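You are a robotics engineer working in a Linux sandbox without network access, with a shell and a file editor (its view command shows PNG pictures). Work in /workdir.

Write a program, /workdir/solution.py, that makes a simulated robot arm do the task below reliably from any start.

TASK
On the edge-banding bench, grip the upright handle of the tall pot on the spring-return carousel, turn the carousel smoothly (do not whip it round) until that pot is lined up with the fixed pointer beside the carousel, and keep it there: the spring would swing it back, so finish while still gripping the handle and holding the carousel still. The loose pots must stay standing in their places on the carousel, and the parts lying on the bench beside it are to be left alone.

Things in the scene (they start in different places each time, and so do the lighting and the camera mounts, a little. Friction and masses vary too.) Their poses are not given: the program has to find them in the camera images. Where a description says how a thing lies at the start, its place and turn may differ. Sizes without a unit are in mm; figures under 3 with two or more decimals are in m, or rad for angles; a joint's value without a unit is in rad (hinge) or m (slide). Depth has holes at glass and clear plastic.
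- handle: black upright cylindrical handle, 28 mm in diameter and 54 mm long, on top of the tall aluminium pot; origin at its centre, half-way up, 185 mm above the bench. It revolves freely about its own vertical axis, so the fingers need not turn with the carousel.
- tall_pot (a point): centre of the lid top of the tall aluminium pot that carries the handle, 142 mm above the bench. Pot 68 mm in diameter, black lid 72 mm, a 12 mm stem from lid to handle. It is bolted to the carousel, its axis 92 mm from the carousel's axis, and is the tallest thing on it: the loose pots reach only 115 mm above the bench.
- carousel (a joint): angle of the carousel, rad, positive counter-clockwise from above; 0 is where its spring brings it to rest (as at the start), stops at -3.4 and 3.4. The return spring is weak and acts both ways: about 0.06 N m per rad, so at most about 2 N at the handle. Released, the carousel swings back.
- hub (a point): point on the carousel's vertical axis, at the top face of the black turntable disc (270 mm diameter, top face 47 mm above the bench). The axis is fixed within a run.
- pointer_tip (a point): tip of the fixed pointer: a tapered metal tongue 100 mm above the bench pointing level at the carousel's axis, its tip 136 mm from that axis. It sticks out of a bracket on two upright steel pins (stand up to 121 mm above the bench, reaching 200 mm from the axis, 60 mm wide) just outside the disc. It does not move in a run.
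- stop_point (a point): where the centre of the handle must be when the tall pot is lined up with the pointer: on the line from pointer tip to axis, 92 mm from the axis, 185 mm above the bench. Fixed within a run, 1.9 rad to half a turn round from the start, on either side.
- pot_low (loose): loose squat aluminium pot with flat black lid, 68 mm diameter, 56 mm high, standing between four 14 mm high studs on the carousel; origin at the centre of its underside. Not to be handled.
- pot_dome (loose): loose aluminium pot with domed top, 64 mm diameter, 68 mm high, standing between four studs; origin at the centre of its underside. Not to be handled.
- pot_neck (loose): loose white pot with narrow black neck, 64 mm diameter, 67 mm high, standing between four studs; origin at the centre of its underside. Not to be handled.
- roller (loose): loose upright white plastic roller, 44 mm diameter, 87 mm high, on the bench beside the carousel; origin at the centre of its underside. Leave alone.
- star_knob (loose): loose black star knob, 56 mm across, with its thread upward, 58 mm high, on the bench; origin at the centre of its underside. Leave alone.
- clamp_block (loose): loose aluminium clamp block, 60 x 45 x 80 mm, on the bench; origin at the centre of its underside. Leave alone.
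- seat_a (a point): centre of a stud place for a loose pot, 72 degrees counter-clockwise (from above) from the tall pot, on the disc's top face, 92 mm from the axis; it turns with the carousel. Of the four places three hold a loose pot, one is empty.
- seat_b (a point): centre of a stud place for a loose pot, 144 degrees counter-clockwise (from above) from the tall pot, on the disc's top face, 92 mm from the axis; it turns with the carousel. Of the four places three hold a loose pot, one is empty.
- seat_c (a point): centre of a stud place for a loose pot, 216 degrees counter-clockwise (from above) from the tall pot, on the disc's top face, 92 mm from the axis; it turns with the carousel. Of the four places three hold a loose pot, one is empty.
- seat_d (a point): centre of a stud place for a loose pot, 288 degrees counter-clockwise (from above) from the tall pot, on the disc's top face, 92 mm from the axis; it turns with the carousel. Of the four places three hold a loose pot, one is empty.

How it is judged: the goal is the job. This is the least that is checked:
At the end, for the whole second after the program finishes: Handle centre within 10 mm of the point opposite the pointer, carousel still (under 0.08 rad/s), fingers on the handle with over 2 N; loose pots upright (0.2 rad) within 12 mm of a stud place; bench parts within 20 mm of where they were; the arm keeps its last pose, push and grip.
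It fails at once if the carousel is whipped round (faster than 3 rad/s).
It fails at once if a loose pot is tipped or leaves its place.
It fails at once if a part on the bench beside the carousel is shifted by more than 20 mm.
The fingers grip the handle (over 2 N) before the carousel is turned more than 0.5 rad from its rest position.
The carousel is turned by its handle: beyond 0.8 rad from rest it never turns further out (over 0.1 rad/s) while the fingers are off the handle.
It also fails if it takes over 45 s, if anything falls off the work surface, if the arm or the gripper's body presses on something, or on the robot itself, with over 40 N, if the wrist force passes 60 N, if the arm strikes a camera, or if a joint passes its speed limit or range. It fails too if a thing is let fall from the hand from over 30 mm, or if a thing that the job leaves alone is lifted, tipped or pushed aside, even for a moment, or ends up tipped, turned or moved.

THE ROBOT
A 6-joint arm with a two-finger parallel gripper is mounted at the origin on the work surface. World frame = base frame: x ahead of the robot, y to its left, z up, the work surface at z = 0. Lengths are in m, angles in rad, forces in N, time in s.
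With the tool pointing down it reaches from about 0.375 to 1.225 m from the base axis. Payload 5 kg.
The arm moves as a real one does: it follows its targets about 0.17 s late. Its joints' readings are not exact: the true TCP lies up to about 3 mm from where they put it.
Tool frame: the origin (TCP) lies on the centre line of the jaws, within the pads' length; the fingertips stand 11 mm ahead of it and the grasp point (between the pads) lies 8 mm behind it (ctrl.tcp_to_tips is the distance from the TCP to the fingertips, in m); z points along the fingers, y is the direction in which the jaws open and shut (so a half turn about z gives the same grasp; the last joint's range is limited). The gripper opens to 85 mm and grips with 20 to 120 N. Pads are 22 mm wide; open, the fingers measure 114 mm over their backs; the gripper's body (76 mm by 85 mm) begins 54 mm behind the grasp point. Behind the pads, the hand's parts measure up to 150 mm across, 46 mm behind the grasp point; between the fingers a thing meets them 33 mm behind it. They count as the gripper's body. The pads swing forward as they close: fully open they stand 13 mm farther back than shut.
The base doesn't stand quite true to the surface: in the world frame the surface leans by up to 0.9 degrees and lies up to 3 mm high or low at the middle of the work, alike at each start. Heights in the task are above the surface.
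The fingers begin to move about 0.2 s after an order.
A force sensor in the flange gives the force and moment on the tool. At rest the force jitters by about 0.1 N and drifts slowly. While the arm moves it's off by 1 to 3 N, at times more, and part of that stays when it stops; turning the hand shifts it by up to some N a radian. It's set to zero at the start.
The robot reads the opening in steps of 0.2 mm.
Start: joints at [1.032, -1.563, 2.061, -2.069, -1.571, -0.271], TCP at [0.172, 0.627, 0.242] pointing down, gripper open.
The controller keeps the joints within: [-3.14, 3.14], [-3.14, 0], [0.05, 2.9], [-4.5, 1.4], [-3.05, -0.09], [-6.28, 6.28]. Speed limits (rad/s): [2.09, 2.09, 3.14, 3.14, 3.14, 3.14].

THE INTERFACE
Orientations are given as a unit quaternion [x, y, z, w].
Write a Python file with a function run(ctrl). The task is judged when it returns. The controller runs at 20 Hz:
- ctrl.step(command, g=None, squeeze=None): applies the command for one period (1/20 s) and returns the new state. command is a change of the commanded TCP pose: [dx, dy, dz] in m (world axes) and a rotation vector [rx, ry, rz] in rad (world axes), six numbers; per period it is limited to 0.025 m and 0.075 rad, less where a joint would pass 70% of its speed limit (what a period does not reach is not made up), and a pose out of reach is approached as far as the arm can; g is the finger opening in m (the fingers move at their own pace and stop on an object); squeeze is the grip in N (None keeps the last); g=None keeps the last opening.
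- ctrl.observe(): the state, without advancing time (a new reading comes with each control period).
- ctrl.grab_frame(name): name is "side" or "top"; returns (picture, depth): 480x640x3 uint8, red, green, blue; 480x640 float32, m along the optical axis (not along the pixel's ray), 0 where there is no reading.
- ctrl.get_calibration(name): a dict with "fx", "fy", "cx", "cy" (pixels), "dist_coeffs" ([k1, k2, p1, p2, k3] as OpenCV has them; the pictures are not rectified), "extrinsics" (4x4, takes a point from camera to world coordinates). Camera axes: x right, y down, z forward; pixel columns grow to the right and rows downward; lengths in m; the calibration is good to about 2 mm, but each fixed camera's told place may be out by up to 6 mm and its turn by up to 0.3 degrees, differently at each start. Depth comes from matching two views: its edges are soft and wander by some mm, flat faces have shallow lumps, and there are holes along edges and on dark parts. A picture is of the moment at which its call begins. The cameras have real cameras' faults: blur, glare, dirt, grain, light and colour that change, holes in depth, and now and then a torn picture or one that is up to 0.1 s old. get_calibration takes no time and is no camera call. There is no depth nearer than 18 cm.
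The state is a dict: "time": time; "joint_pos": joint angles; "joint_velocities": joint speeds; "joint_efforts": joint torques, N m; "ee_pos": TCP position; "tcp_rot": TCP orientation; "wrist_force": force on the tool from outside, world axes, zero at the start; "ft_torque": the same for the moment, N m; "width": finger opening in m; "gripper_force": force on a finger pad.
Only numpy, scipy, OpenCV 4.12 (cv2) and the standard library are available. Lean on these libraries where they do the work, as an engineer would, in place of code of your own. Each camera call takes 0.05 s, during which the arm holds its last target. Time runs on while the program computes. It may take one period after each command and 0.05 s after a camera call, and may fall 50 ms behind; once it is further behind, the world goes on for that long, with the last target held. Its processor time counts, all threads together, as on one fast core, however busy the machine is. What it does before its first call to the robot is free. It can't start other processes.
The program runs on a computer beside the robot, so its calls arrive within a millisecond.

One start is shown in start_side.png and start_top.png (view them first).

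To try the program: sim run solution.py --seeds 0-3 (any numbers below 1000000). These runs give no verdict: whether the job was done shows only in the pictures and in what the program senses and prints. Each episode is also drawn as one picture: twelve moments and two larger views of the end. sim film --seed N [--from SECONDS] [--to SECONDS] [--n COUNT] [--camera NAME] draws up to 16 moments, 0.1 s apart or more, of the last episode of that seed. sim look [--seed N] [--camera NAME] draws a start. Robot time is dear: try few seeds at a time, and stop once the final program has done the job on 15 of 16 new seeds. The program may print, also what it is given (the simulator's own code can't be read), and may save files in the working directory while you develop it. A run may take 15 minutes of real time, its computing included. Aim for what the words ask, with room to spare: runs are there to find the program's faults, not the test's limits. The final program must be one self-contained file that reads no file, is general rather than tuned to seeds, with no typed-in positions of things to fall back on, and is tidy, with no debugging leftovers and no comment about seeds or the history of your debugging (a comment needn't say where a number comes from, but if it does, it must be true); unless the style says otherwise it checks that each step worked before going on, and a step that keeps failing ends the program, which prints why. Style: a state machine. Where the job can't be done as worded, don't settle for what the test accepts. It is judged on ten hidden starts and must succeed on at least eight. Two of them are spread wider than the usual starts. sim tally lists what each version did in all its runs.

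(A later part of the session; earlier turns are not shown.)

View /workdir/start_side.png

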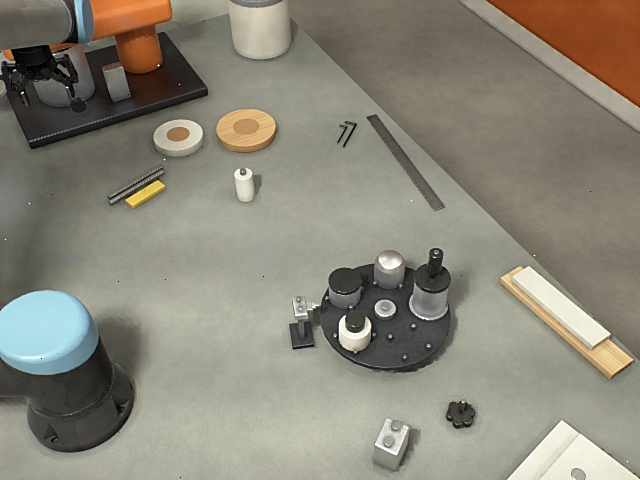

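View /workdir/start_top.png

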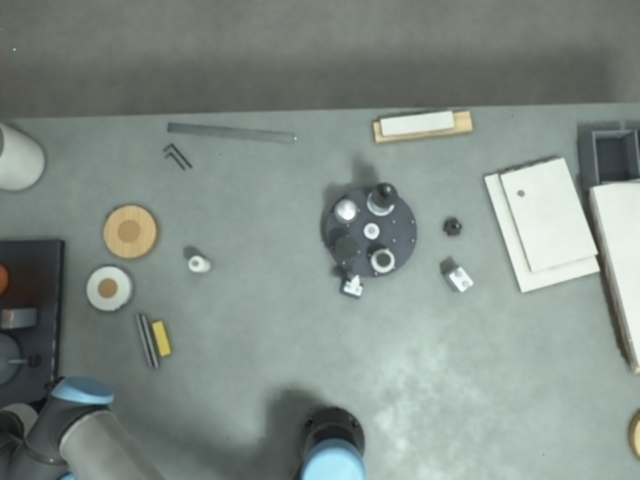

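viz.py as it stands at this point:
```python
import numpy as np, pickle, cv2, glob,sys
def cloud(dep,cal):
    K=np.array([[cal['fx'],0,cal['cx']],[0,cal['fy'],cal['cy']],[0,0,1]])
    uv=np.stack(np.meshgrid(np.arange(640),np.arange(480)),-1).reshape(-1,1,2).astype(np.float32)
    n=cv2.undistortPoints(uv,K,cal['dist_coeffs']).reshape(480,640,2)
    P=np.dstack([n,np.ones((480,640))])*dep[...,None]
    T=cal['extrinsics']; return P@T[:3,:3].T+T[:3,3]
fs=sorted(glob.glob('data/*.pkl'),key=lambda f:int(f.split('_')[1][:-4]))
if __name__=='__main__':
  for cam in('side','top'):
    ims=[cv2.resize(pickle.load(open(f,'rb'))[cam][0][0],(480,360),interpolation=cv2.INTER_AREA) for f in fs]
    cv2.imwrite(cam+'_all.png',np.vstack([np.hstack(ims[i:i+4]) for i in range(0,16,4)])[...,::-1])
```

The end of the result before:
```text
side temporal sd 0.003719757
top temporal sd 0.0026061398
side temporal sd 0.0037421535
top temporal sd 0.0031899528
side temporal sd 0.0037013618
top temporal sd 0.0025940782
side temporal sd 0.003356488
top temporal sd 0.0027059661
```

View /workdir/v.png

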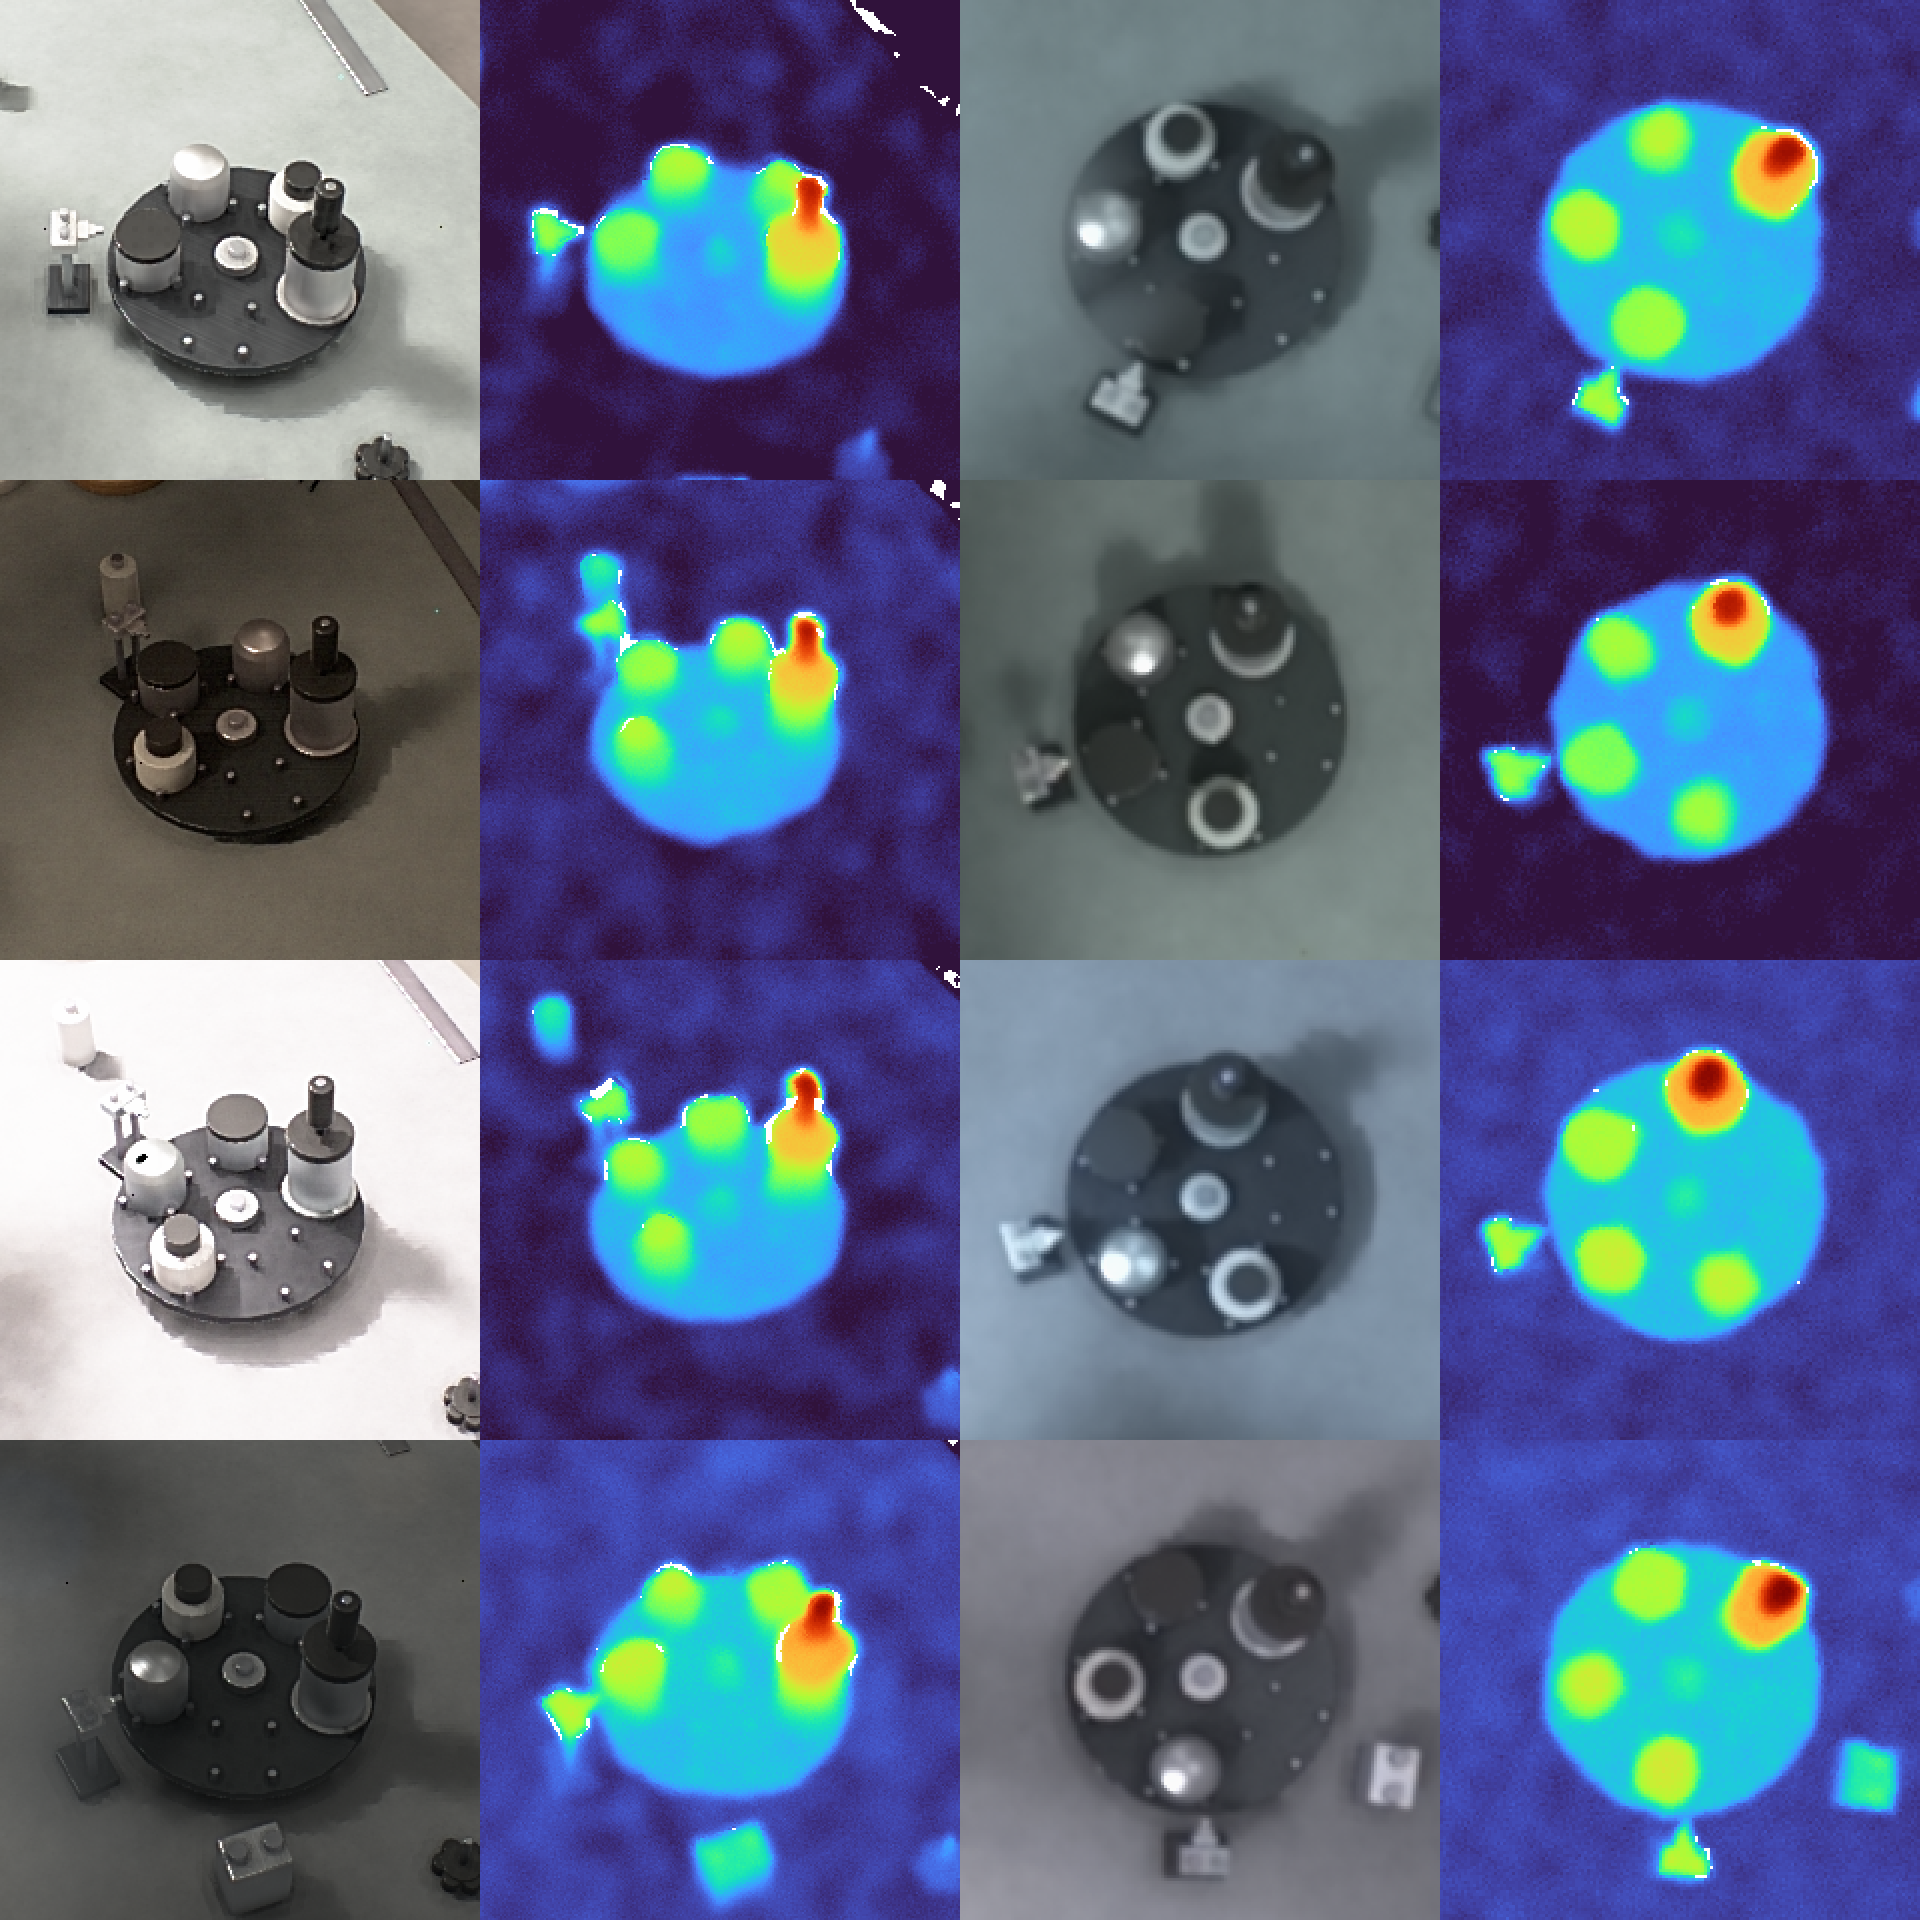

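```bash
cd /workdir; cat > perc.py <<'E'
import warnings
import cv2
import numpy as np
from scipy import ndimage, optimize

ARM_RADIUS = 0.092
DISC_RADIUS = 0.135
DISC_TOP = 0.047
HANDLE_TOP = 0.212

def height_cloud(depths, cal):
    stack = np.array(depths); 
    stack[stack <= 0] = np.nan
    with warnings.catch_warnings():
        warnings.simplefilter("ignore")
        depth = np.nanmedian(stack, axis=0)
    K=np.array([[cal['fx'],0,cal['cx']],[0,cal['fy'],cal['cy']],[0,0,1]])
    uv=np.stack(np.meshgrid(np.arange(640),np.arange(480)),-1).reshape(-1,1,2).astype(np.float32)
    n=cv2.undistortPoints(uv,K,cal['dist_coeffs']).reshape(480,640,2)
    T=cal['extrinsics']
    rays=np.dstack([n,np.ones((480,640))])@T[:3,:3].T
    P=rays*depth[...,None]+T[:3,3]
    m=(P[...,0]>.25)&(P[...,0]<.85)&(abs(P[...,1])<.45)&(abs(P[...,2])<.03)
    Q=P[m][::7]; A=np.c_[Q[:,0]-.58,Q[:,1],np.ones(len(Q))]
    k=np.ones(len(Q),bool)
    for t in(.015,.008,.006):
        c=np.linalg.lstsq(A[k],Q[k,2],rcond=None)[0]; k=abs(A@c-Q[:,2])<t
    h=P[...,2]-(c[0]*(P[...,0]-.58)+c[1]*P[...,1]+c[2])
    return P,h,c,rays,T[:3,3]
if __name__=='__main__':
  from viz import fs,pickle
  np.set_printoptions(precision=1,suppress=True,linewidth=200)
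  for f in fs:
    d=pickle.load(open(f,'rb'));o=[]
    for cam in('side','top'):
        P,h,c,_,_=height_cloud([x[1] for x in d[cam]],d[cam+'_cal'])
        m=(P[...,0]>.35)&(P[...,0]<.8)&(abs(P[...,1])<.3)
        o+=[c*1000,np.array([np.median(h[m&(h>.04)&(h<.055)]),np.sort(h[m&(h>.1)])[-15]])*1000,P[m&(h>.185)][:,:2].mean(0)*1000]
    print(*o,o[2]-o[5])
E
python3 perc.py
```

```text
[-0.3  2.2 -8. ] [ 47.1 208.4] [ 650.4 -150.6] [ 4.7  2.  -1.3] [ 48.  210.1] [ 655.1 -153.4] [-4.7  2.8]
[ 3.9  0.8 -1.7] [ 47.5 199. ] [659.  226.8] [ 4.5  5.7 -5.4] [ 46.8 212.2] [649.  240.1] [ 10.  -13.3]
[ 9.   3.6 -4.2] [ 47.4 203.4] [636.1  30.1] [ 7.3  0.2 -3.5] [ 47.2 214. ] [632.5  20.7] [3.6 9.4]
[ 6.9 -3.4  0.3] [ 48.1 200.6] [681.7  48.4] [ 4.3 -3.5  3.3] [ 47.3 211.1] [682.7  52.2] [-0.9 -3.9]
[ 2.2  3.2 -3.1] [ 48.8 204.7] [609.2   7. ] [ 2.9  0.1 -8.8] [ 47.  210.9] [610.    8.7] [-0.8 -1.6]
[ 9.4 -0.  -5. ] [ 48.3 204.5] [709.8  83.4] [ 5.6 -3.9 -3.3] [ 47.5 213.4] [703.5  73.5] [6.3 9.9]
[ 5.4 -1.2 -1.2] [ 48.8 201.9] [664.7 131.2] [ 8.5 -0.8 -0.7] [ 47.7 209.9] [666.2 123.1] [-1.5  8.1]
[ 7.3  3.5 -3. ] [ 47.8 206.1] [624.3  -9.1] [3.7 0.7 4. ] [ 46.9 210.5] [613.4 -12.8] [10.9  3.6]
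[ 3.  -0.3  2.1] [ 48.3 202.9] [644.2 169.6] [ 5.7 -0.1  1.8] [ 47.2 209.9] [645.5 176.4] [-1.3 -6.8]
[ 3.4  7.  -5.7] [ 47.4 205.2] [597.4 -11.5] [ 5.  -0.4 -1. ] [ 47.1 211. ] [609.7 -15.3] [-12.3   3.8]
[0.4 4.2 5.4] [ 48. 207.] [ 611.9 -194.4] [3.1 4.2 6.8] [ 47.3 211.5] [ 618.3 -198.3] [-6.4  4. ]
[ 6.2  2.5 14. ] [ 47.2 205.6] [591.8 -62.5] [ 1.3 -0.7  0.9] [ 47.5 209.9] [586.3 -55.8] [ 5.5 -6.6]
[ 4.8 -1.6 -1.6] [ 48.5 202.5] [642.7  -2.9] [ 8.4  3.9 -1.6] [ 46.6 209.9] [645.3  -9.2] [-2.7  6.3]
[-0.4  1.9  2.7] [ 47.6 202.3] [706.2 103.5] [8.8 0.5 7.1] [ 47.4 208.7] [712.1 107.1] [-5.9 -3.6]
[ 5.7 -0.6 -5.9] [ 46.8 201. ] [594.2  90.5] [ 3.6 -0.7 -8.5] [ 47.8 211.8] [595.   90.4] [-0.8  0.1]
[ 4.3  0.6 -1. ] [ 48.3 208.3] [595.2 -28.2] [ 1.5  2.4 -0.3] [ 47.7 211. ] [601.  -25.2] [-5.8 -3. ]
```

```bash
cd /workdir; cat > perc.py <<'E'
import warnings
from dataclasses import dataclass

import cv2
import numpy as np
from scipy import ndimage, optimize

# The carousel (heights above the bench)
ORBIT = 0.092
DISC_RADIUS = 0.135
DISC_TOP = 0.047
HANDLE_DIAMETER = 0.028
HANDLE_TOP = 0.212
POINTER_HEIGHT = 0.105

class StepFailed(Exception):
    """A step did not have the effect it should have had."""

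def unit(angle):
    return np.array([np.cos(angle), np.sin(angle)])


def bearing(vector):
    return np.arctan2(vector[1], vector[0])


def wrap(angle):
    return (angle + np.pi) % (2 * np.pi) - np.pi


class View:
    """One camera's depth as world xy and height above the bench, pixel by pixel."""

    def __init__(self, depths, cal):
        stack = np.array(depths)
        depth = np.ma.median(np.ma.masked_less_equal(stack, 0), axis=0).filled(np.nan)
        rows, cols = depth.shape
        matrix = np.array([[cal["fx"], 0, cal["cx"]], [0, cal["fy"], cal["cy"]], [0, 0, 1]])
        pixels = np.dstack(np.meshgrid(np.arange(cols), np.arange(rows))).astype(np.float32)
        flat = cv2.undistortPoints(pixels.reshape(-1, 1, 2), matrix, np.asarray(cal["dist_coeffs"]))
        pose = np.asarray(cal["extrinsics"])
        self.eye = pose[:3, 3]
        self.rays = np.dstack([flat.reshape(rows, cols, 2), np.ones_like(depth)]) @ pose[:3, :3].T
        points = self.eye + self.rays * depth[..., None]
        self.xy = points[..., :2]
        reach = np.linalg.norm(self.xy, axis=-1)
        self.in_reach = (reach > 0.25) & (reach < 1.1) & (points[..., 0] > 0)
        self.plane = self._fit_bench(points[self.in_reach & (np.abs(points[..., 2]) < 0.03)][::11])
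        self.height = points[..., 2] - self.bench_z(self.xy)

    @staticmethod
    def _fit_bench(points):
        if len(points) < 500:
            raise StepFailed("the bench is not seen")
        design = np.c_[points[:, :2], np.ones(len(points))]
        return optimize.least_squares(lambda c: design @ c - points[:, 2], np.zeros(3),
                                      jac=lambda c: design, loss="cauchy", f_scale=0.003).x

    def bench_z(self, xy):
        return xy @ self.plane[:2] + self.plane[2]

    def between(self, low, high):
        return (self.height > low) & (self.height < high)

    def at_height(self, mask, height):
        """Where the rays of the masked pixels cross a given height above the bench."""
        rays = self.rays[mask]
        drop = self.bench_z(self.eye[:2]) + height - self.eye[2]
        along = drop / (rays[:, 2] - rays[:, :2] @ self.plane[:2])
        return self.eye[:2] + rays[:, :2] * along[:, None]


def largest_blob(mask, least, what):
    labels, _ = ndimage.label(mask, np.ones((3, 3)))
    sizes = np.bincount(labels[mask], minlength=1)
    if sizes.max() < least:
        raise StepFailed(f"the {what} is not seen")
    return labels == sizes.argmax()


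def fit_circle(points, centre, radius, scale):
    """Robust centre of a circle of known radius, and the points' distances from that circle."""
    fit = optimize.least_squares(lambda c: np.linalg.norm(points - c, axis=1) - radius, centre,
                                 loss="cauchy", f_scale=scale)
    return fit.x, fit.fun


def find_disc(view):
    """Rough hub: the place filled at disc height, clear around, with something handle-high on it."""
    cell, span = 0.005, 1.1
    edges = np.arange(-span, span, cell)

    def occupied(mask):
        grid = np.histogram2d(*view.xy[mask & view.in_reach].T, bins=(edges, edges))[0]
        return (grid > 0).astype(np.float32)

    def share(grid, inner, outer):
        steps = np.arange(-int(outer / cell), int(outer / cell) + 1) * cell
        radius = np.hypot(*np.meshgrid(steps, steps))
        ring = ((radius >= inner) & (radius <= outer)).astype(np.float32)
        return cv2.filter2D(grid, -1, ring / ring.sum())

    level = occupied(view.between(DISC_TOP - 0.012, DISC_TOP + 0.012))
    tall = occupied(view.between(HANDLE_TOP - 0.04, HANDLE_TOP + 0.015))
    score = share(level, 0, DISC_RADIUS) - 2 * share(level, DISC_RADIUS, DISC_RADIUS + 0.04)
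    score[share(tall, ORBIT - 0.025, ORBIT + 0.025) < 0.003] = 0
    if score.max() < 0.2:
        raise StepFailed("the carousel is not seen")
    return edges[list(np.unravel_index(score.argmax(), score.shape))] + cell / 2


def find_hub(view):
    """Centre of the disc, from the part of its outline that stands against the bare bench."""
    rough = find_disc(view)
    raised = view.height > 0.6 * DISC_TOP
    outline = raised & ndimage.binary_dilation(view.height <= 0.6 * DISC_TOP)
    outline &= ~ndimage.binary_dilation(view.height > DISC_TOP + 0.015, iterations=4)
    rim = view.at_height(outline, DISC_TOP)
    rim = rim[np.abs(np.linalg.norm(rim - rough, axis=1) - DISC_RADIUS) < 0.025]
    if len(rim) < 40:
        raise StepFailed("too little of the disc's rim is seen")
    hub, misfit = fit_circle(rim, rough, DISC_RADIUS, 0.003)
    if np.median(np.abs(misfit)) > 0.006:
        raise StepFailed("the disc's rim is not round")
    view.dbg=(len(rim),np.median(misfit)*1e3,np.median(abs(misfit))*1e3)
    return hub


def find_handle(view, hub):
    """Axis of the handle, from the pixels on its top end."""
    on_disc = np.linalg.norm(view.xy - hub, axis=-1) < DISC_RADIUS
    top = largest_blob(on_disc & view.between(HANDLE_TOP - 0.03, HANDLE_TOP + 0.02), 15, "handle")
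    return view.xy[top].mean(axis=0)


def find_pointer(view, hub):
    """Bearing from the hub of the pointer's tongue and bracket."""
    radius = np.linalg.norm(view.xy - hub, axis=-1)
    beside = (radius > DISC_RADIUS + 0.008) & (radius < 0.205)
    high = beside & view.between(0.075, 0.135)
    labels,n=ndimage.label(high,np.ones((3,3)))
    view.dbg2=[(int((labels==i).sum()),int(1e3*np.percentile(view.height[labels==i],80)),int(1e3*radius[labels==i].mean())) for i in range(1,n+1) if (labels==i).sum()>5]
    blob = largest_blob(high, 30, "pointer")
    return bearing(view.at_height(blob, POINTER_HEIGHT).mean(axis=0) - hub)
E
cat > ev.py <<'E'
from perc import *
from viz import fs,pickle
import time
np.set_printoptions(precision=1,suppress=True,linewidth=200)
def ortho(v,cal,im,c,ang,h,rx,ry,s):
    X,Y=np.meshgrid(np.arange(*rx,s),np.arange(*ry,s)); u=unit(ang); w=unit(ang+np.pi/2)
    xy=c+X[...,None]*u-Y[...,None]*w; P=np.dstack([xy,v.bench_z(xy)+h]); T=cal['extrinsics']
    C=(P-T[:3,3])@T[:3,:3]; x=C[...,:2]/C[...,2:]; r=(x**2).sum(-1,keepdims=True);k=cal['dist_coeffs']; x=x*(1+k[0]*r+k[1]*r*r)
    o=cv2.remap(im,(x[...,0]*cal['fx']+cal['cx']).astype('f'),(x[...,1]*cal['fy']+cal['cy']).astype('f'),cv2.INTER_CUBIC)
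    o=cv2.normalize(o,None,0,255,cv2.NORM_MINMAX).astype(np.uint8)[...,::-1].copy()
    o[int(-ry[0]/s),::3]=(0,0,255); o[::3,int(-rx[0]/s)]=(0,0,255); return o
if __name__=='__main__':
  rows=[]
  for f in fs:
    d=pickle.load(open(f,'rb'));o=[];row=[]
    for cam in('top','side'):
        t=time.time();cal=d[cam+'_cal']
        v=View([x[1] for x in d[cam]],cal); hub=find_hub(v); ha=find_handle(v,hub); p=find_pointer(v,hub)
        print(cam,hub*1e3,np.array(v.dbg),'r %.1f a %.3f p %.3f'%(np.linalg.norm(ha-hub)*1e3,bearing(ha-hub),p),v.dbg2,'%.2f'%(time.time()-t))
        im=np.mean([x[0] for x in d[cam]],0).astype('f'); R=(-.04,.04)
        row+=[ortho(v,cal,im,hub,0,.057,R,R,.0005),ortho(v,cal,im,ha,0,.212,R,R,.0005),ortho(v,cal,im,hub+.165*unit(p),p,.108,R,R,.0005)]
    rows.append(np.hstack(row))
  cv2.imwrite('v.png',np.hstack([np.vstack(rows[:8]),np.vstack(rows[8:16])]))
E
python3 ev.py
```

View /workdir/v.png

```text
top [606.7 -74.1] [171.   -1.7   1.8] r 92.5 a -1.024 p 2.680 [(159, 107, 171)] 0.17
side [598.1 -75.6] [196.   -0.4   1.3] r 91.1 a -0.947 p 2.689 [(282, 105, 169)] 0.14
top [601.4 169.3] [164.   -3.3   3.3] r 85.6 a 0.980 p -2.328 [(163, 107, 171)] 0.15
side [605.5 150.2] [200.   -1.6   1.9] r 94.4 a 0.966 p -2.342 [(26, 108, 169), (7, 114, 158), (303, 105, 169)] 0.14
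top [553.8  64. ] [167.  -2.   2.] r 90.0 a -0.503 p 1.615 [(188, 107, 171)] 0.14
side [551.7  70.4] [202.    0.1   1.3] r 93.5 a -0.448 p 1.628 [(201, 100, 178)] 0.13
top [596.9  36. ] [161.   -2.6   2.6] r 87.8 a 0.188 p 2.596 [(180, 107, 170)] 0.13
side [590.4  27.1] [213.   -1.3   2.2] r 94.9 a 0.235 p 2.592 [(23, 124, 173), (22, 111, 166), (9, 113, 151), (213, 102, 173)] 0.13
top [527.2  49.9] [168.   -2.3   2.4] r 92.4 a -0.466 p 1.913 [(191, 107, 169)] 0.13
side [523.8  46.3] [210.   -1.1   2.2] r 94.2 a -0.432 p 1.931 [(228, 102, 177), (10, 92, 153), (18, 120, 161), (6, 86, 151)] 0.14
top [618.8  49.6] [175.   -1.8   1.9] r 88.4 a 0.277 p 3.032 [(170, 105, 171)] 0.13
side [626.   53.5] [201.   -0.2   1.9] r 89.1 a 0.340 p 3.006 [(37, 112, 169), (6, 106, 166), (279, 106, 170)] 0.13
top [579.3 149.5] [160.   -1.9   2.1] r 90.6 a -0.295 p -2.593 [(172, 107, 171)] 0.13
side [575.1 149.4] [170.   -1.7   2. ] r 91.6 a -0.190 p -2.596 [(9, 123, 163), (7, 104, 160), (9, 98, 153), (252, 105, 167)] 0.13
top [528.4   9.7] [168.   -2.4   2.4] r 88.5 a -0.259 p 1.853 [(160, 104, 166)] 0.13
side [526.8   9.6] [213.   -0.6   1.3] r 99.0 a -0.191 p 1.869 [(22, 121, 177), (32, 115, 164), (247, 100, 170), (8, 99, 150)] 0.13
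top [566.5 136.3] [166.   -3.1   3.1] r 88.6 a 0.467 p -2.966 [(168, 107, 172)] 0.13
side [556.9 121.4] [181.   -1.3   2.5] r 100.1 a 0.507 p -2.964 [(13, 125, 178), (28, 117, 163), (6, 121, 153), (299, 101, 169)] 0.13
top [535.6 -59. ] [171.   -4.2   4.2] r 85.8 a 0.531 p -1.631 [(154, 107, 172)] 0.13
side [521.3 -55.7] [242.   -2.2   2.7] r 88.6 a 0.534 p -1.608 [(21, 118, 174), (12, 117, 177), (9, 91, 155), (8, 97, 159), (400, 106, 171)] 0.13
top [ 561.2 -130.5] [172.   -2.2   2.4] r 88.7 a -0.869 p 3.133 [(146, 105, 175)] 0.13
side [ 552.9 -127.3] [209.   -1.7   2.3] r 89.2 a -0.849 p -3.122 [(353, 107, 167), (15, 76, 199)] 0.13
top [512.5  -8.3] [167.   -3.1   3.1] r 87.7 a -0.567 p 1.741 [(188, 105, 169)] 0.12
side [515.1 -18.6] [210.   -1.7   2.1] r 88.5 a -0.509 p 1.746 [(202, 104, 179), (6, 91, 156)] 0.13
top [586.   57.6] [176.   -2.1   2.2] r 89.5 a -0.846 p 1.495 [(176, 106, 168)] 0.13
side [574.9  54.9] [199.   -0.1   1.5] r 88.8 a -0.695 p 1.481 [(204, 103, 178), (16, 93, 154)] 0.13
top [625.  118.9] [167.   -2.9   2.9] r 88.0 a -0.138 p 1.818 [(183, 105, 169)] 0.13
side [610.8 113.3] [189.   -0.9   2. ] r 96.2 a -0.095 p 1.801 [(15, 121, 185), (7, 101, 169), (196, 107, 174), (7, 100, 152)] 0.13
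top [535.3  20.5] [178.  -2.   2.] r 92.0 a 0.864 p -1.761 [(156, 106, 172)] 0.13
side [535.4  11. ] [217.   -1.5   1.7] r 98.9 a 0.934 p -1.761 [(8, 132, 189), (35, 119, 170), (9, 111, 159), (366, 105, 169)] 0.13
top [545.9  46.7] [160.   -3.2   3.2] r 90.9 a -0.917 p 1.889 [(179, 106, 169)] 0.13
side [540.5  39. ] [197.   -0.5   2.2] r 87.0 a -0.889 p 1.895 [(284, 106, 173)] 0.14
```

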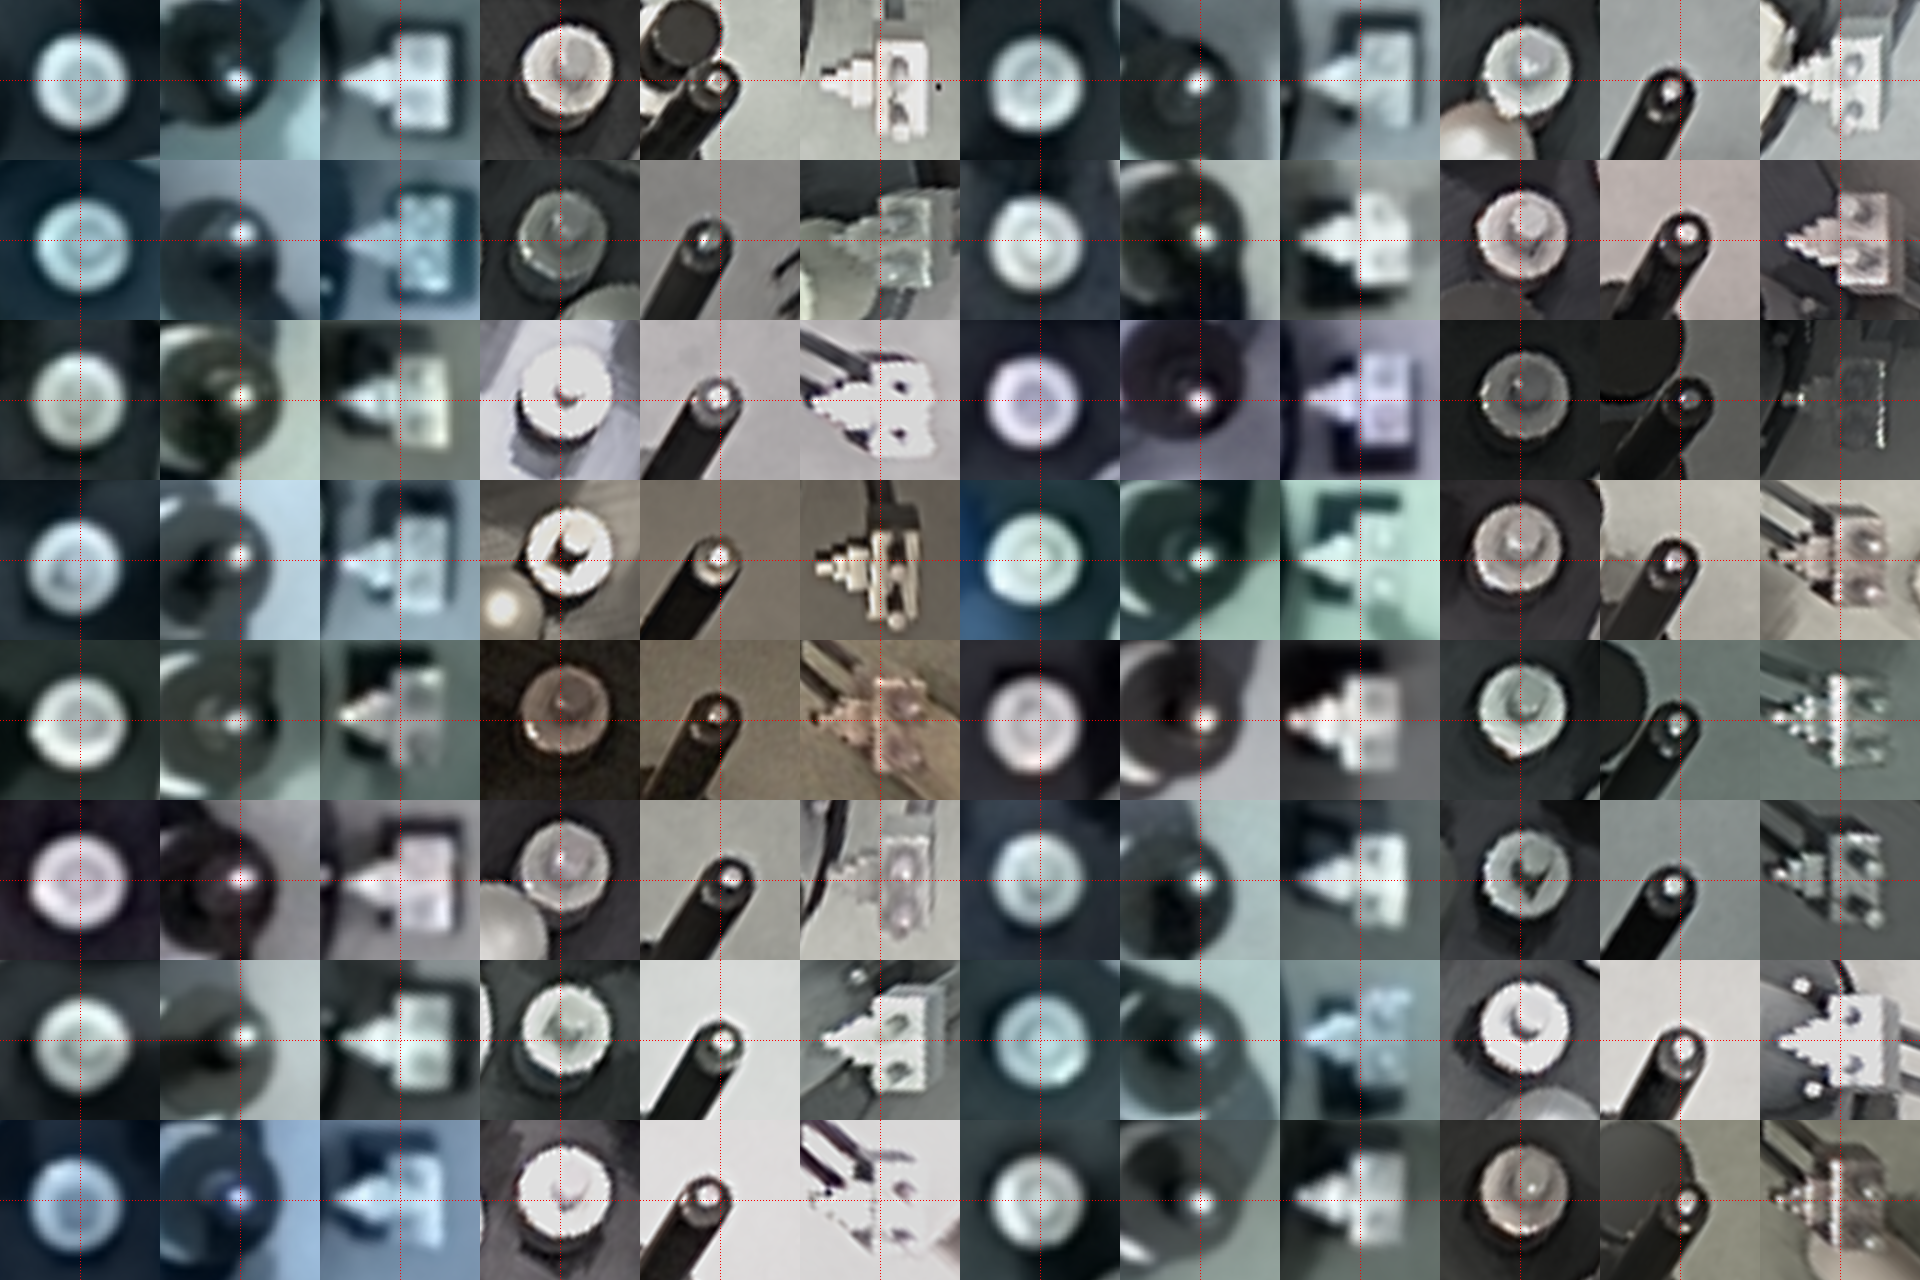

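```bash
cd /workdir; cat > build.py <<'EOF'
s=open('perc.py').read()
vision=s[s.index('class View:'):s.index('def find_pointer')].replace("    view.dbg=(len(rim),np.median(misfit)*1e3,np.median(abs(misfit))*1e3)\n","").replace("        stack = np.array(depths)\n","").replace("less_equal(stack, 0)","less_equal(depths, 0)")
head='''"""Turn the spring-return carousel by its handle until the tall pot faces the pointer.

Depth pictures give the hub, the handle and the pointer's bearing. The cameras' places are only
known to several mm, so the hand centres itself on the handle by touch, gives way radially and
vertically while it turns, and takes the true axis from the arc it has travelled.

States: LOOK, APPROACH, DESCEND, CENTRE, GRIP, TURN, ALIGN, HOLD; BACK_OFF after a failed step.
"""
from collections import Counter, namedtuple

import cv2
import numpy as np
from scipy import ndimage, optimize
from scipy.spatial.transform import Rotation

# The carousel (m, rad; heights are above the bench)
ORBIT = 0.092
DISC_RADIUS = 0.135
DISC_TOP = 0.047
HANDLE_DIAMETER = 0.028
HANDLE_TOP = 0.212
POINTER_HEIGHT = 0.105

# The hand
GRIP_HEIGHT = 0.185         # TCP height: pads on the handle, palm clear of its top
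TRAVEL_HEIGHT = 0.275
OPEN = 0.085
AJAR = 0.060
SQUEEZE = 30.0
CLOSING_SPEED = 0.015

# Motion
PERIOD = 0.05
TURN_RATE = 0.35            # rad/s at the fastest point of the turn
GIVE = 0.0004               # m/s of giving way per N
FORCE_LIMIT = 35.0
ALIGN_TOLERANCE = 0.001
TIME_LIMIT = 44.0
ATTEMPTS = 3

Sighting = namedtuple("Sighting", "handle bench_z handle_bearing pointer_bearing")


class StepFailed(Exception):
    """A step did not have the effect it should have had."""


def unit(angle):
    return np.array([np.cos(angle), np.sin(angle)])


def bearing(vector):
    return np.arctan2(vector[1], vector[0])


def wrap(angle, period=2 * np.pi):
    return (angle + period / 2) % period - period / 2


def ease(duration):
    """Fractions up to 1, one per control period, that start and stop smoothly."""
    count = max(int(np.ceil(duration / PERIOD)), 4)
    return (1 - np.cos(np.pi * np.arange(1, count + 1) / count)) / 2


# ---------------------------------------------------------------- vision

'''
tail='''def find_pointer(view, hub):
    """Bearing of the pointer from the hub. Only its bracket stands this high beside the disc."""
    radius = np.linalg.norm(view.xy - hub, axis=-1)
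    beside = (radius > DISC_RADIUS + 0.008) & (radius < 0.205)
    crest = largest_blob(beside & view.between(0.096, 0.135), 15, "pointer")
    near = np.linalg.norm(view.xy - view.xy[crest].mean(axis=0), axis=-1) < 0.04
    bracket = largest_blob(beside & near & view.between(0.075, 0.135), 30, "pointer")
    return bearing(view.at_height(bracket, POINTER_HEIGHT).mean(axis=0) - hub)


def sight(ctrl, camera):
    """The handle and the pointer as one camera sees them, checked against the known geometry."""
    view = View([ctrl.grab_frame(camera)[1] for _ in range(7)], ctrl.get_calibration(camera))
    hub = find_hub(view)
    handle = find_handle(view, hub)
    seen = Sighting(handle, view.bench_z(handle), bearing(handle - hub), find_pointer(view, hub))
    if abs(np.linalg.norm(handle - hub) - ORBIT) > 0.015:
        raise StepFailed("the handle is not at its distance from the hub")
    if abs(wrap(seen.pointer_bearing - seen.handle_bearing)) < 1.6:
        raise StepFailed("the pointer is seen too near the tall pot")
    return seen


def merge(top, side):
    """Places are averaged. Bearings lean on the top camera, which sees the outlines square on."""
    apart = wrap(side.pointer_bearing - top.pointer_bearing)
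    if np.linalg.norm(top.handle - side.handle) > 0.03 or abs(apart) > 0.08:
        raise StepFailed("the two cameras disagree")
    return Sighting((top.handle + side.handle) / 2, (top.bench_z + side.bench_z) / 2,
                    top.handle_bearing, top.pointer_bearing + 0.4 * apart)


# ---------------------------------------------------------------- arm

class Arm:
    """The hand, pointing down, commanded by absolute position and bearing of its jaws."""

    def __init__(self, ctrl):
        self.ctrl = ctrl
        self.state = ctrl.observe()
        self.target = self.position.copy()
        self.yaw = bearing(Rotation.from_quat(self.state["tcp_rot"]).apply([0, 1, 0]))
        self.force_zero = np.zeros(3)

    @property
    def position(self):
        return np.asarray(self.state["ee_pos"])

    @property
    def force(self):
        return np.asarray(self.state["wrist_force"]) - self.force_zero

    def step(self, shift=(0, 0, 0), spin=0.0, opening=None):
        self.state = self.ctrl.step([*shift, 0, 0, spin], g=opening, squeeze=SQUEEZE)
        self.target = self.target + shift
        self.yaw += spin

    def wait(self, duration, opening=None):
        for _ in range(round(duration / PERIOD)):
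            self.step(opening=opening)

    def tare(self):
        readings = []
        for _ in range(4):
            self.step()
            readings.append(self.state["wrist_force"])
        self.force_zero = np.mean(readings, axis=0)

    def guard(self, limit):
        force = np.linalg.norm(self.force)
        if force > limit:
            raise StepFailed(f"the hand meets a force of {force:.0f} N")

    def move(self, goal, speed, jaws=None, force_limit=np.inf):
        """Go straight to goal, turning the jaws the short way to the bearing given."""
        shift = goal - self.target
        spin = 0.0 if jaws is None else wrap(jaws - self.yaw, np.pi)
        duration = np.pi / 2 * max(np.linalg.norm(shift) / speed, abs(spin) / 1.3)
        for part in np.diff(ease(duration), prepend=0):
            self.step(part * shift, part * spin)
            self.guard(force_limit)

    def settle(self):
        """Wait for the arm to catch up with its target."""
        for _ in range(20):
            self.step()
            if np.linalg.norm(self.position - self.target) < 0.0007:
                return
        raise StepFailed("the arm does not reach its target")

    def give(self, radial):
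        """One period's shift that relieves the load along a level direction and vertically."""
        load = np.array([*(radial * (self.force[:2] @ radial)), self.force[2]])
        return GIVE * PERIOD * load

    def holds_handle(self):
        return (abs(self.state["width"] - HANDLE_DIAMETER) < 0.004
                and self.state["gripper_force"] > 5)


# ---------------------------------------------------------------- the job

class Job:
    """The state machine. Each state checks its result and returns the next state."""

    def __init__(self, ctrl):
        self.ctrl = ctrl
        self.arm = Arm(ctrl)
        self.home = self.arm.target.copy()
        self.seen = None        # what the cameras found
        self.hub = None         # the carousel's axis in the arm's own coordinates
        self.angle = None       # commanded bearing of the handle from the hub
        self.track = []         # TCP places passed while holding the handle

    def run(self):
        state, failures = self.look, Counter()
        while state is not None:
            name = state.__name__.upper()
            if self.arm.state["time"] > TIME_LIMIT:
                print(f"Giving up before {name}: out of time.")
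                return
            try:
                state = state()
            except StepFailed as reason:
                print(f"{name} failed: {reason}.")
                failures[name] += 1
                state = self.recovery(state) if failures[name] < ATTEMPTS else None
                if state is None:
                    print(f"Giving up in {name}: {reason}.")

    def recovery(self, failed):
        """The state to go on with. A wound-up carousel is never let go: it would swing back."""
        if failed in (self.approach, self.descend, self.centre, self.grip):
            return self.back_off
        if failed in (self.turn, self.align, self.hold):
            return self.relieve if self.arm.holds_handle() else None
        return failed

    def look(self):
        self.seen = sight(self.ctrl, "top")
        try:
            self.seen = merge(self.seen, sight(self.ctrl, "side"))
        except StepFailed as reason:
            print(f"Going by the top camera alone: {reason}.")
        return self.approach

    def approach(self):
        """Above the handle, with the jaws opening along the carousel's radius."""
        arm, height = self.arm, self.seen.bench_z + TRAVEL_HEIGHT
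        arm.move(np.array([*arm.target[:2], height]), 0.2)
        arm.move(np.array([*self.seen.handle, height]), 0.35, jaws=self.seen.handle_bearing)
        arm.settle()
        return self.descend

    def descend(self):
        arm = self.arm
        arm.tare()
        arm.move(np.array([*self.seen.handle, self.seen.bench_z + GRIP_HEIGHT]), 0.1, force_limit=12)
        arm.settle()
        return self.centre

    def centre(self):
        """Pinch the handle radially, where it cannot yield, so that the hand finds its middle."""
        arm = self.arm
        self.close_on_handle()
        arm.wait(0.6, opening=AJAR)
        if arm.state["width"] < HANDLE_DIAMETER + 0.012:
            raise StepFailed("the fingers do not open")
        arm.move(arm.target, 0.1, jaws=arm.yaw + np.pi / 2, force_limit=15)
        arm.wait(0.3)
        return self.grip

    def grip(self):
        """Close across the radius: the carousel yields that way and centres the handle."""
        self.close_on_handle()
        self.angle = self.seen.handle_bearing
        self.hub = self.arm.position[:2] - ORBIT * unit(self.angle)
        self.goal = self.angle + wrap(self.seen.pointer_bearing - self.angle)
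        return self.turn

    def turn(self):
        self.swing(self.goal - self.angle)
        return self.align

    def align(self):
        """Trim the turn, now that the travelled arc shows where the axis really is."""
        for _ in range(4):
            self.rest(0.5)
            hub, misfit = fit_circle(np.array(self.track), self.hub, ORBIT, 0.001)
            if np.median(np.abs(misfit)) > 0.003:
                raise StepFailed("the hand has not moved on the handle's circle")
            self.hub = hub
            self.angle = bearing(self.arm.position[:2] - hub)
            error = wrap(self.seen.pointer_bearing - self.angle)
            if abs(error) * ORBIT < ALIGN_TOLERANCE:
                return self.hold
            self.swing(error)
        raise StepFailed("the handle does not settle opposite the pointer")

    def hold(self):
        arm = self.arm
        arm.wait(0.4)
        before = arm.position.copy()
        arm.wait(0.5)
        self.check_grip()
        if np.linalg.norm(arm.position - before) > 0.001:
            raise StepFailed("the handle is not still")
        error = np.linalg.norm(arm.position[:2] - self.hub - ORBIT * unit(self.seen.pointer_bearing))
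        print(f"Holding the handle {error * 1000:.1f} mm from the estimated stop point, "
              f"grip {arm.state['gripper_force']:.0f} N, load {np.linalg.norm(arm.force):.1f} N.")
        return None

    def back_off(self):
        """Let go of the resting carousel and clear the cameras' view for another look."""
        arm = self.arm
        arm.wait(0.8, opening=OPEN)
        arm.move(np.array([*arm.target[:2], self.seen.bench_z + TRAVEL_HEIGHT]), 0.15)
        arm.move(np.array([*self.home[:2], arm.target[2]]), 0.35)
        arm.wait(0.4)
        arm.target = arm.position.copy()
        return self.look

    def relieve(self):
        """Keep the grip and let the load ease before turning on."""
        for _ in range(round(1.0 / PERIOD)):
            self.arm.step(self.arm.give(unit(self.angle)))
        self.check_grip()
        self.goal = self.angle + wrap(self.goal - self.angle)
        return self.turn

    def close_on_handle(self):
        """Close slowly, giving way, until the handle is gripped and the hand is unloaded."""
        arm, radial = self.arm, unit(self.seen.handle_bearing)
        arm.wait(0.5, opening=AJAR - 0.006)
        arm.tare()
        opening, calm = AJAR - 0.006, 0
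        for _ in range(round(6.0 / PERIOD)):
            load = abs(arm.force[:2] @ radial)
            if arm.holds_handle():
                opening = 0.0
            elif load < 8:
                opening = max(opening - CLOSING_SPEED * PERIOD, 0.0)
            arm.step(arm.give(radial), opening=opening)
            arm.guard(FORCE_LIMIT)
            calm = calm + 1 if arm.holds_handle() and load < 2 else 0
            if calm >= 8:
                return
            if arm.state["width"] < HANDLE_DIAMETER - 0.008:
                raise StepFailed("the fingers closed beside the handle")
        raise StepFailed("no settled grip on the handle")

    def swing(self, turn):
        """Carry the handle round the hub, giving way in the directions it cannot move in."""
        for part in np.diff(ease(max(np.pi / 2 * abs(turn) / TURN_RATE, 0.6)), prepend=0):
            chord = ORBIT * (unit(self.angle + part * turn) - unit(self.angle))
            self.angle += part * turn
            self.follow(chord)

    def rest(self, duration):
        for _ in range(round(duration / PERIOD)):
            self.follow(np.zeros(2))

    def follow(self, chord):
        arm = self.arm
        arm.step(np.array([*chord, 0]) + arm.give(unit(self.angle)))
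        self.track.append(arm.position[:2].copy())
        self.check_grip()

    def check_grip(self):
        if not self.arm.holds_handle():
            raise StepFailed("the handle has slipped from the fingers")
        self.arm.guard(FORCE_LIMIT)


def run(ctrl):
    Job(ctrl).run()
'''
open('solution.py','w').write(head+vision+tail)
EOF
python3 build.py
cat > mkdbg.sh <<'E'
cat solution.py > dbg.py
cat >> dbg.py <<'F'

import pickle,os
class Rec:
    def __init__(s,c): s.c=c; s.log=[]; s.fr={'top':[],'side':[]}
    def __getattr__(s,n): return getattr(s.c,n)
    def grab_frame(s,n):
        f=s.c.grab_frame(n); s.fr[n].append(f); return f
    def step(s,cmd,g=None,squeeze=None):
        st=s.c.step(cmd,g=g,squeeze=squeeze); j=s.job
        s.log.append([st['time'],*st['ee_pos'],*(j.arm.target+cmd[:3]),*(st['wrist_force']-j.arm.force_zero),st['width'],st['gripper_force'],-1 if g is None else g,j.angle or 0,*st['ft_torque']]); return st
def run(ctrl):
    r=Rec(ctrl); j=r.job=Job(r); j.run()
    end={n:[ctrl.grab_frame(n) for _ in range(3)] for n in('side','top')}
    print('pid',os.getpid(),'seen',j.seen,'hub',j.hub)
    pickle.dump(dict(log=np.array(r.log),fr=r.fr,end=end,cal={n:ctrl.get_calibration(n) for n in end},seen=tuple(j.seen),hub=j.hub,track=np.array(j.track)),open('runs/%d.pkl'%os.getpid(),'wb'))
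F
E
mkdir -p runs; sh mkdbg.sh; sim run dbg.py --seeds 0-1
```

```text
seed 0: stopped at 45.00 s: out of time (45.0 s, 0.74 s of it while the program computed)
  peaks (forces smoothed over 0.04 s; joint_speed as a share of its limit): {'wrist_N': 7.89, 'joint_speed': 0.42}
  printed:
    CENTRE failed: the hand meets a force of 15 N.
seed 1: ran (32.72 s, 0.37 s of it while the program computed)
  peaks (forces smoothed over 0.04 s; joint_speed as a share of its limit): {'wrist_N': 9.09, 'joint_speed': 0.41}
  printed:
    Holding the handle 0.1 mm from the estimated stop point, grip 31 N, load 1.8 N.
    pid 11760 seen Sighting(handle=array([0.65496812, 0.23442067]), bench_z=np.float64(-0.002595708587207431), handle_bearing=np.float64(0.976842307083715), pointer_bearing=np.float64(-2.3326254825642105)) hub [0.60579441 0.15752271]
seed 0 drawn, picture: /workdir/pics/film_18_0.png
seed 1 drawn, picture: /workdir/pics/film_18_1.png
2 run
```

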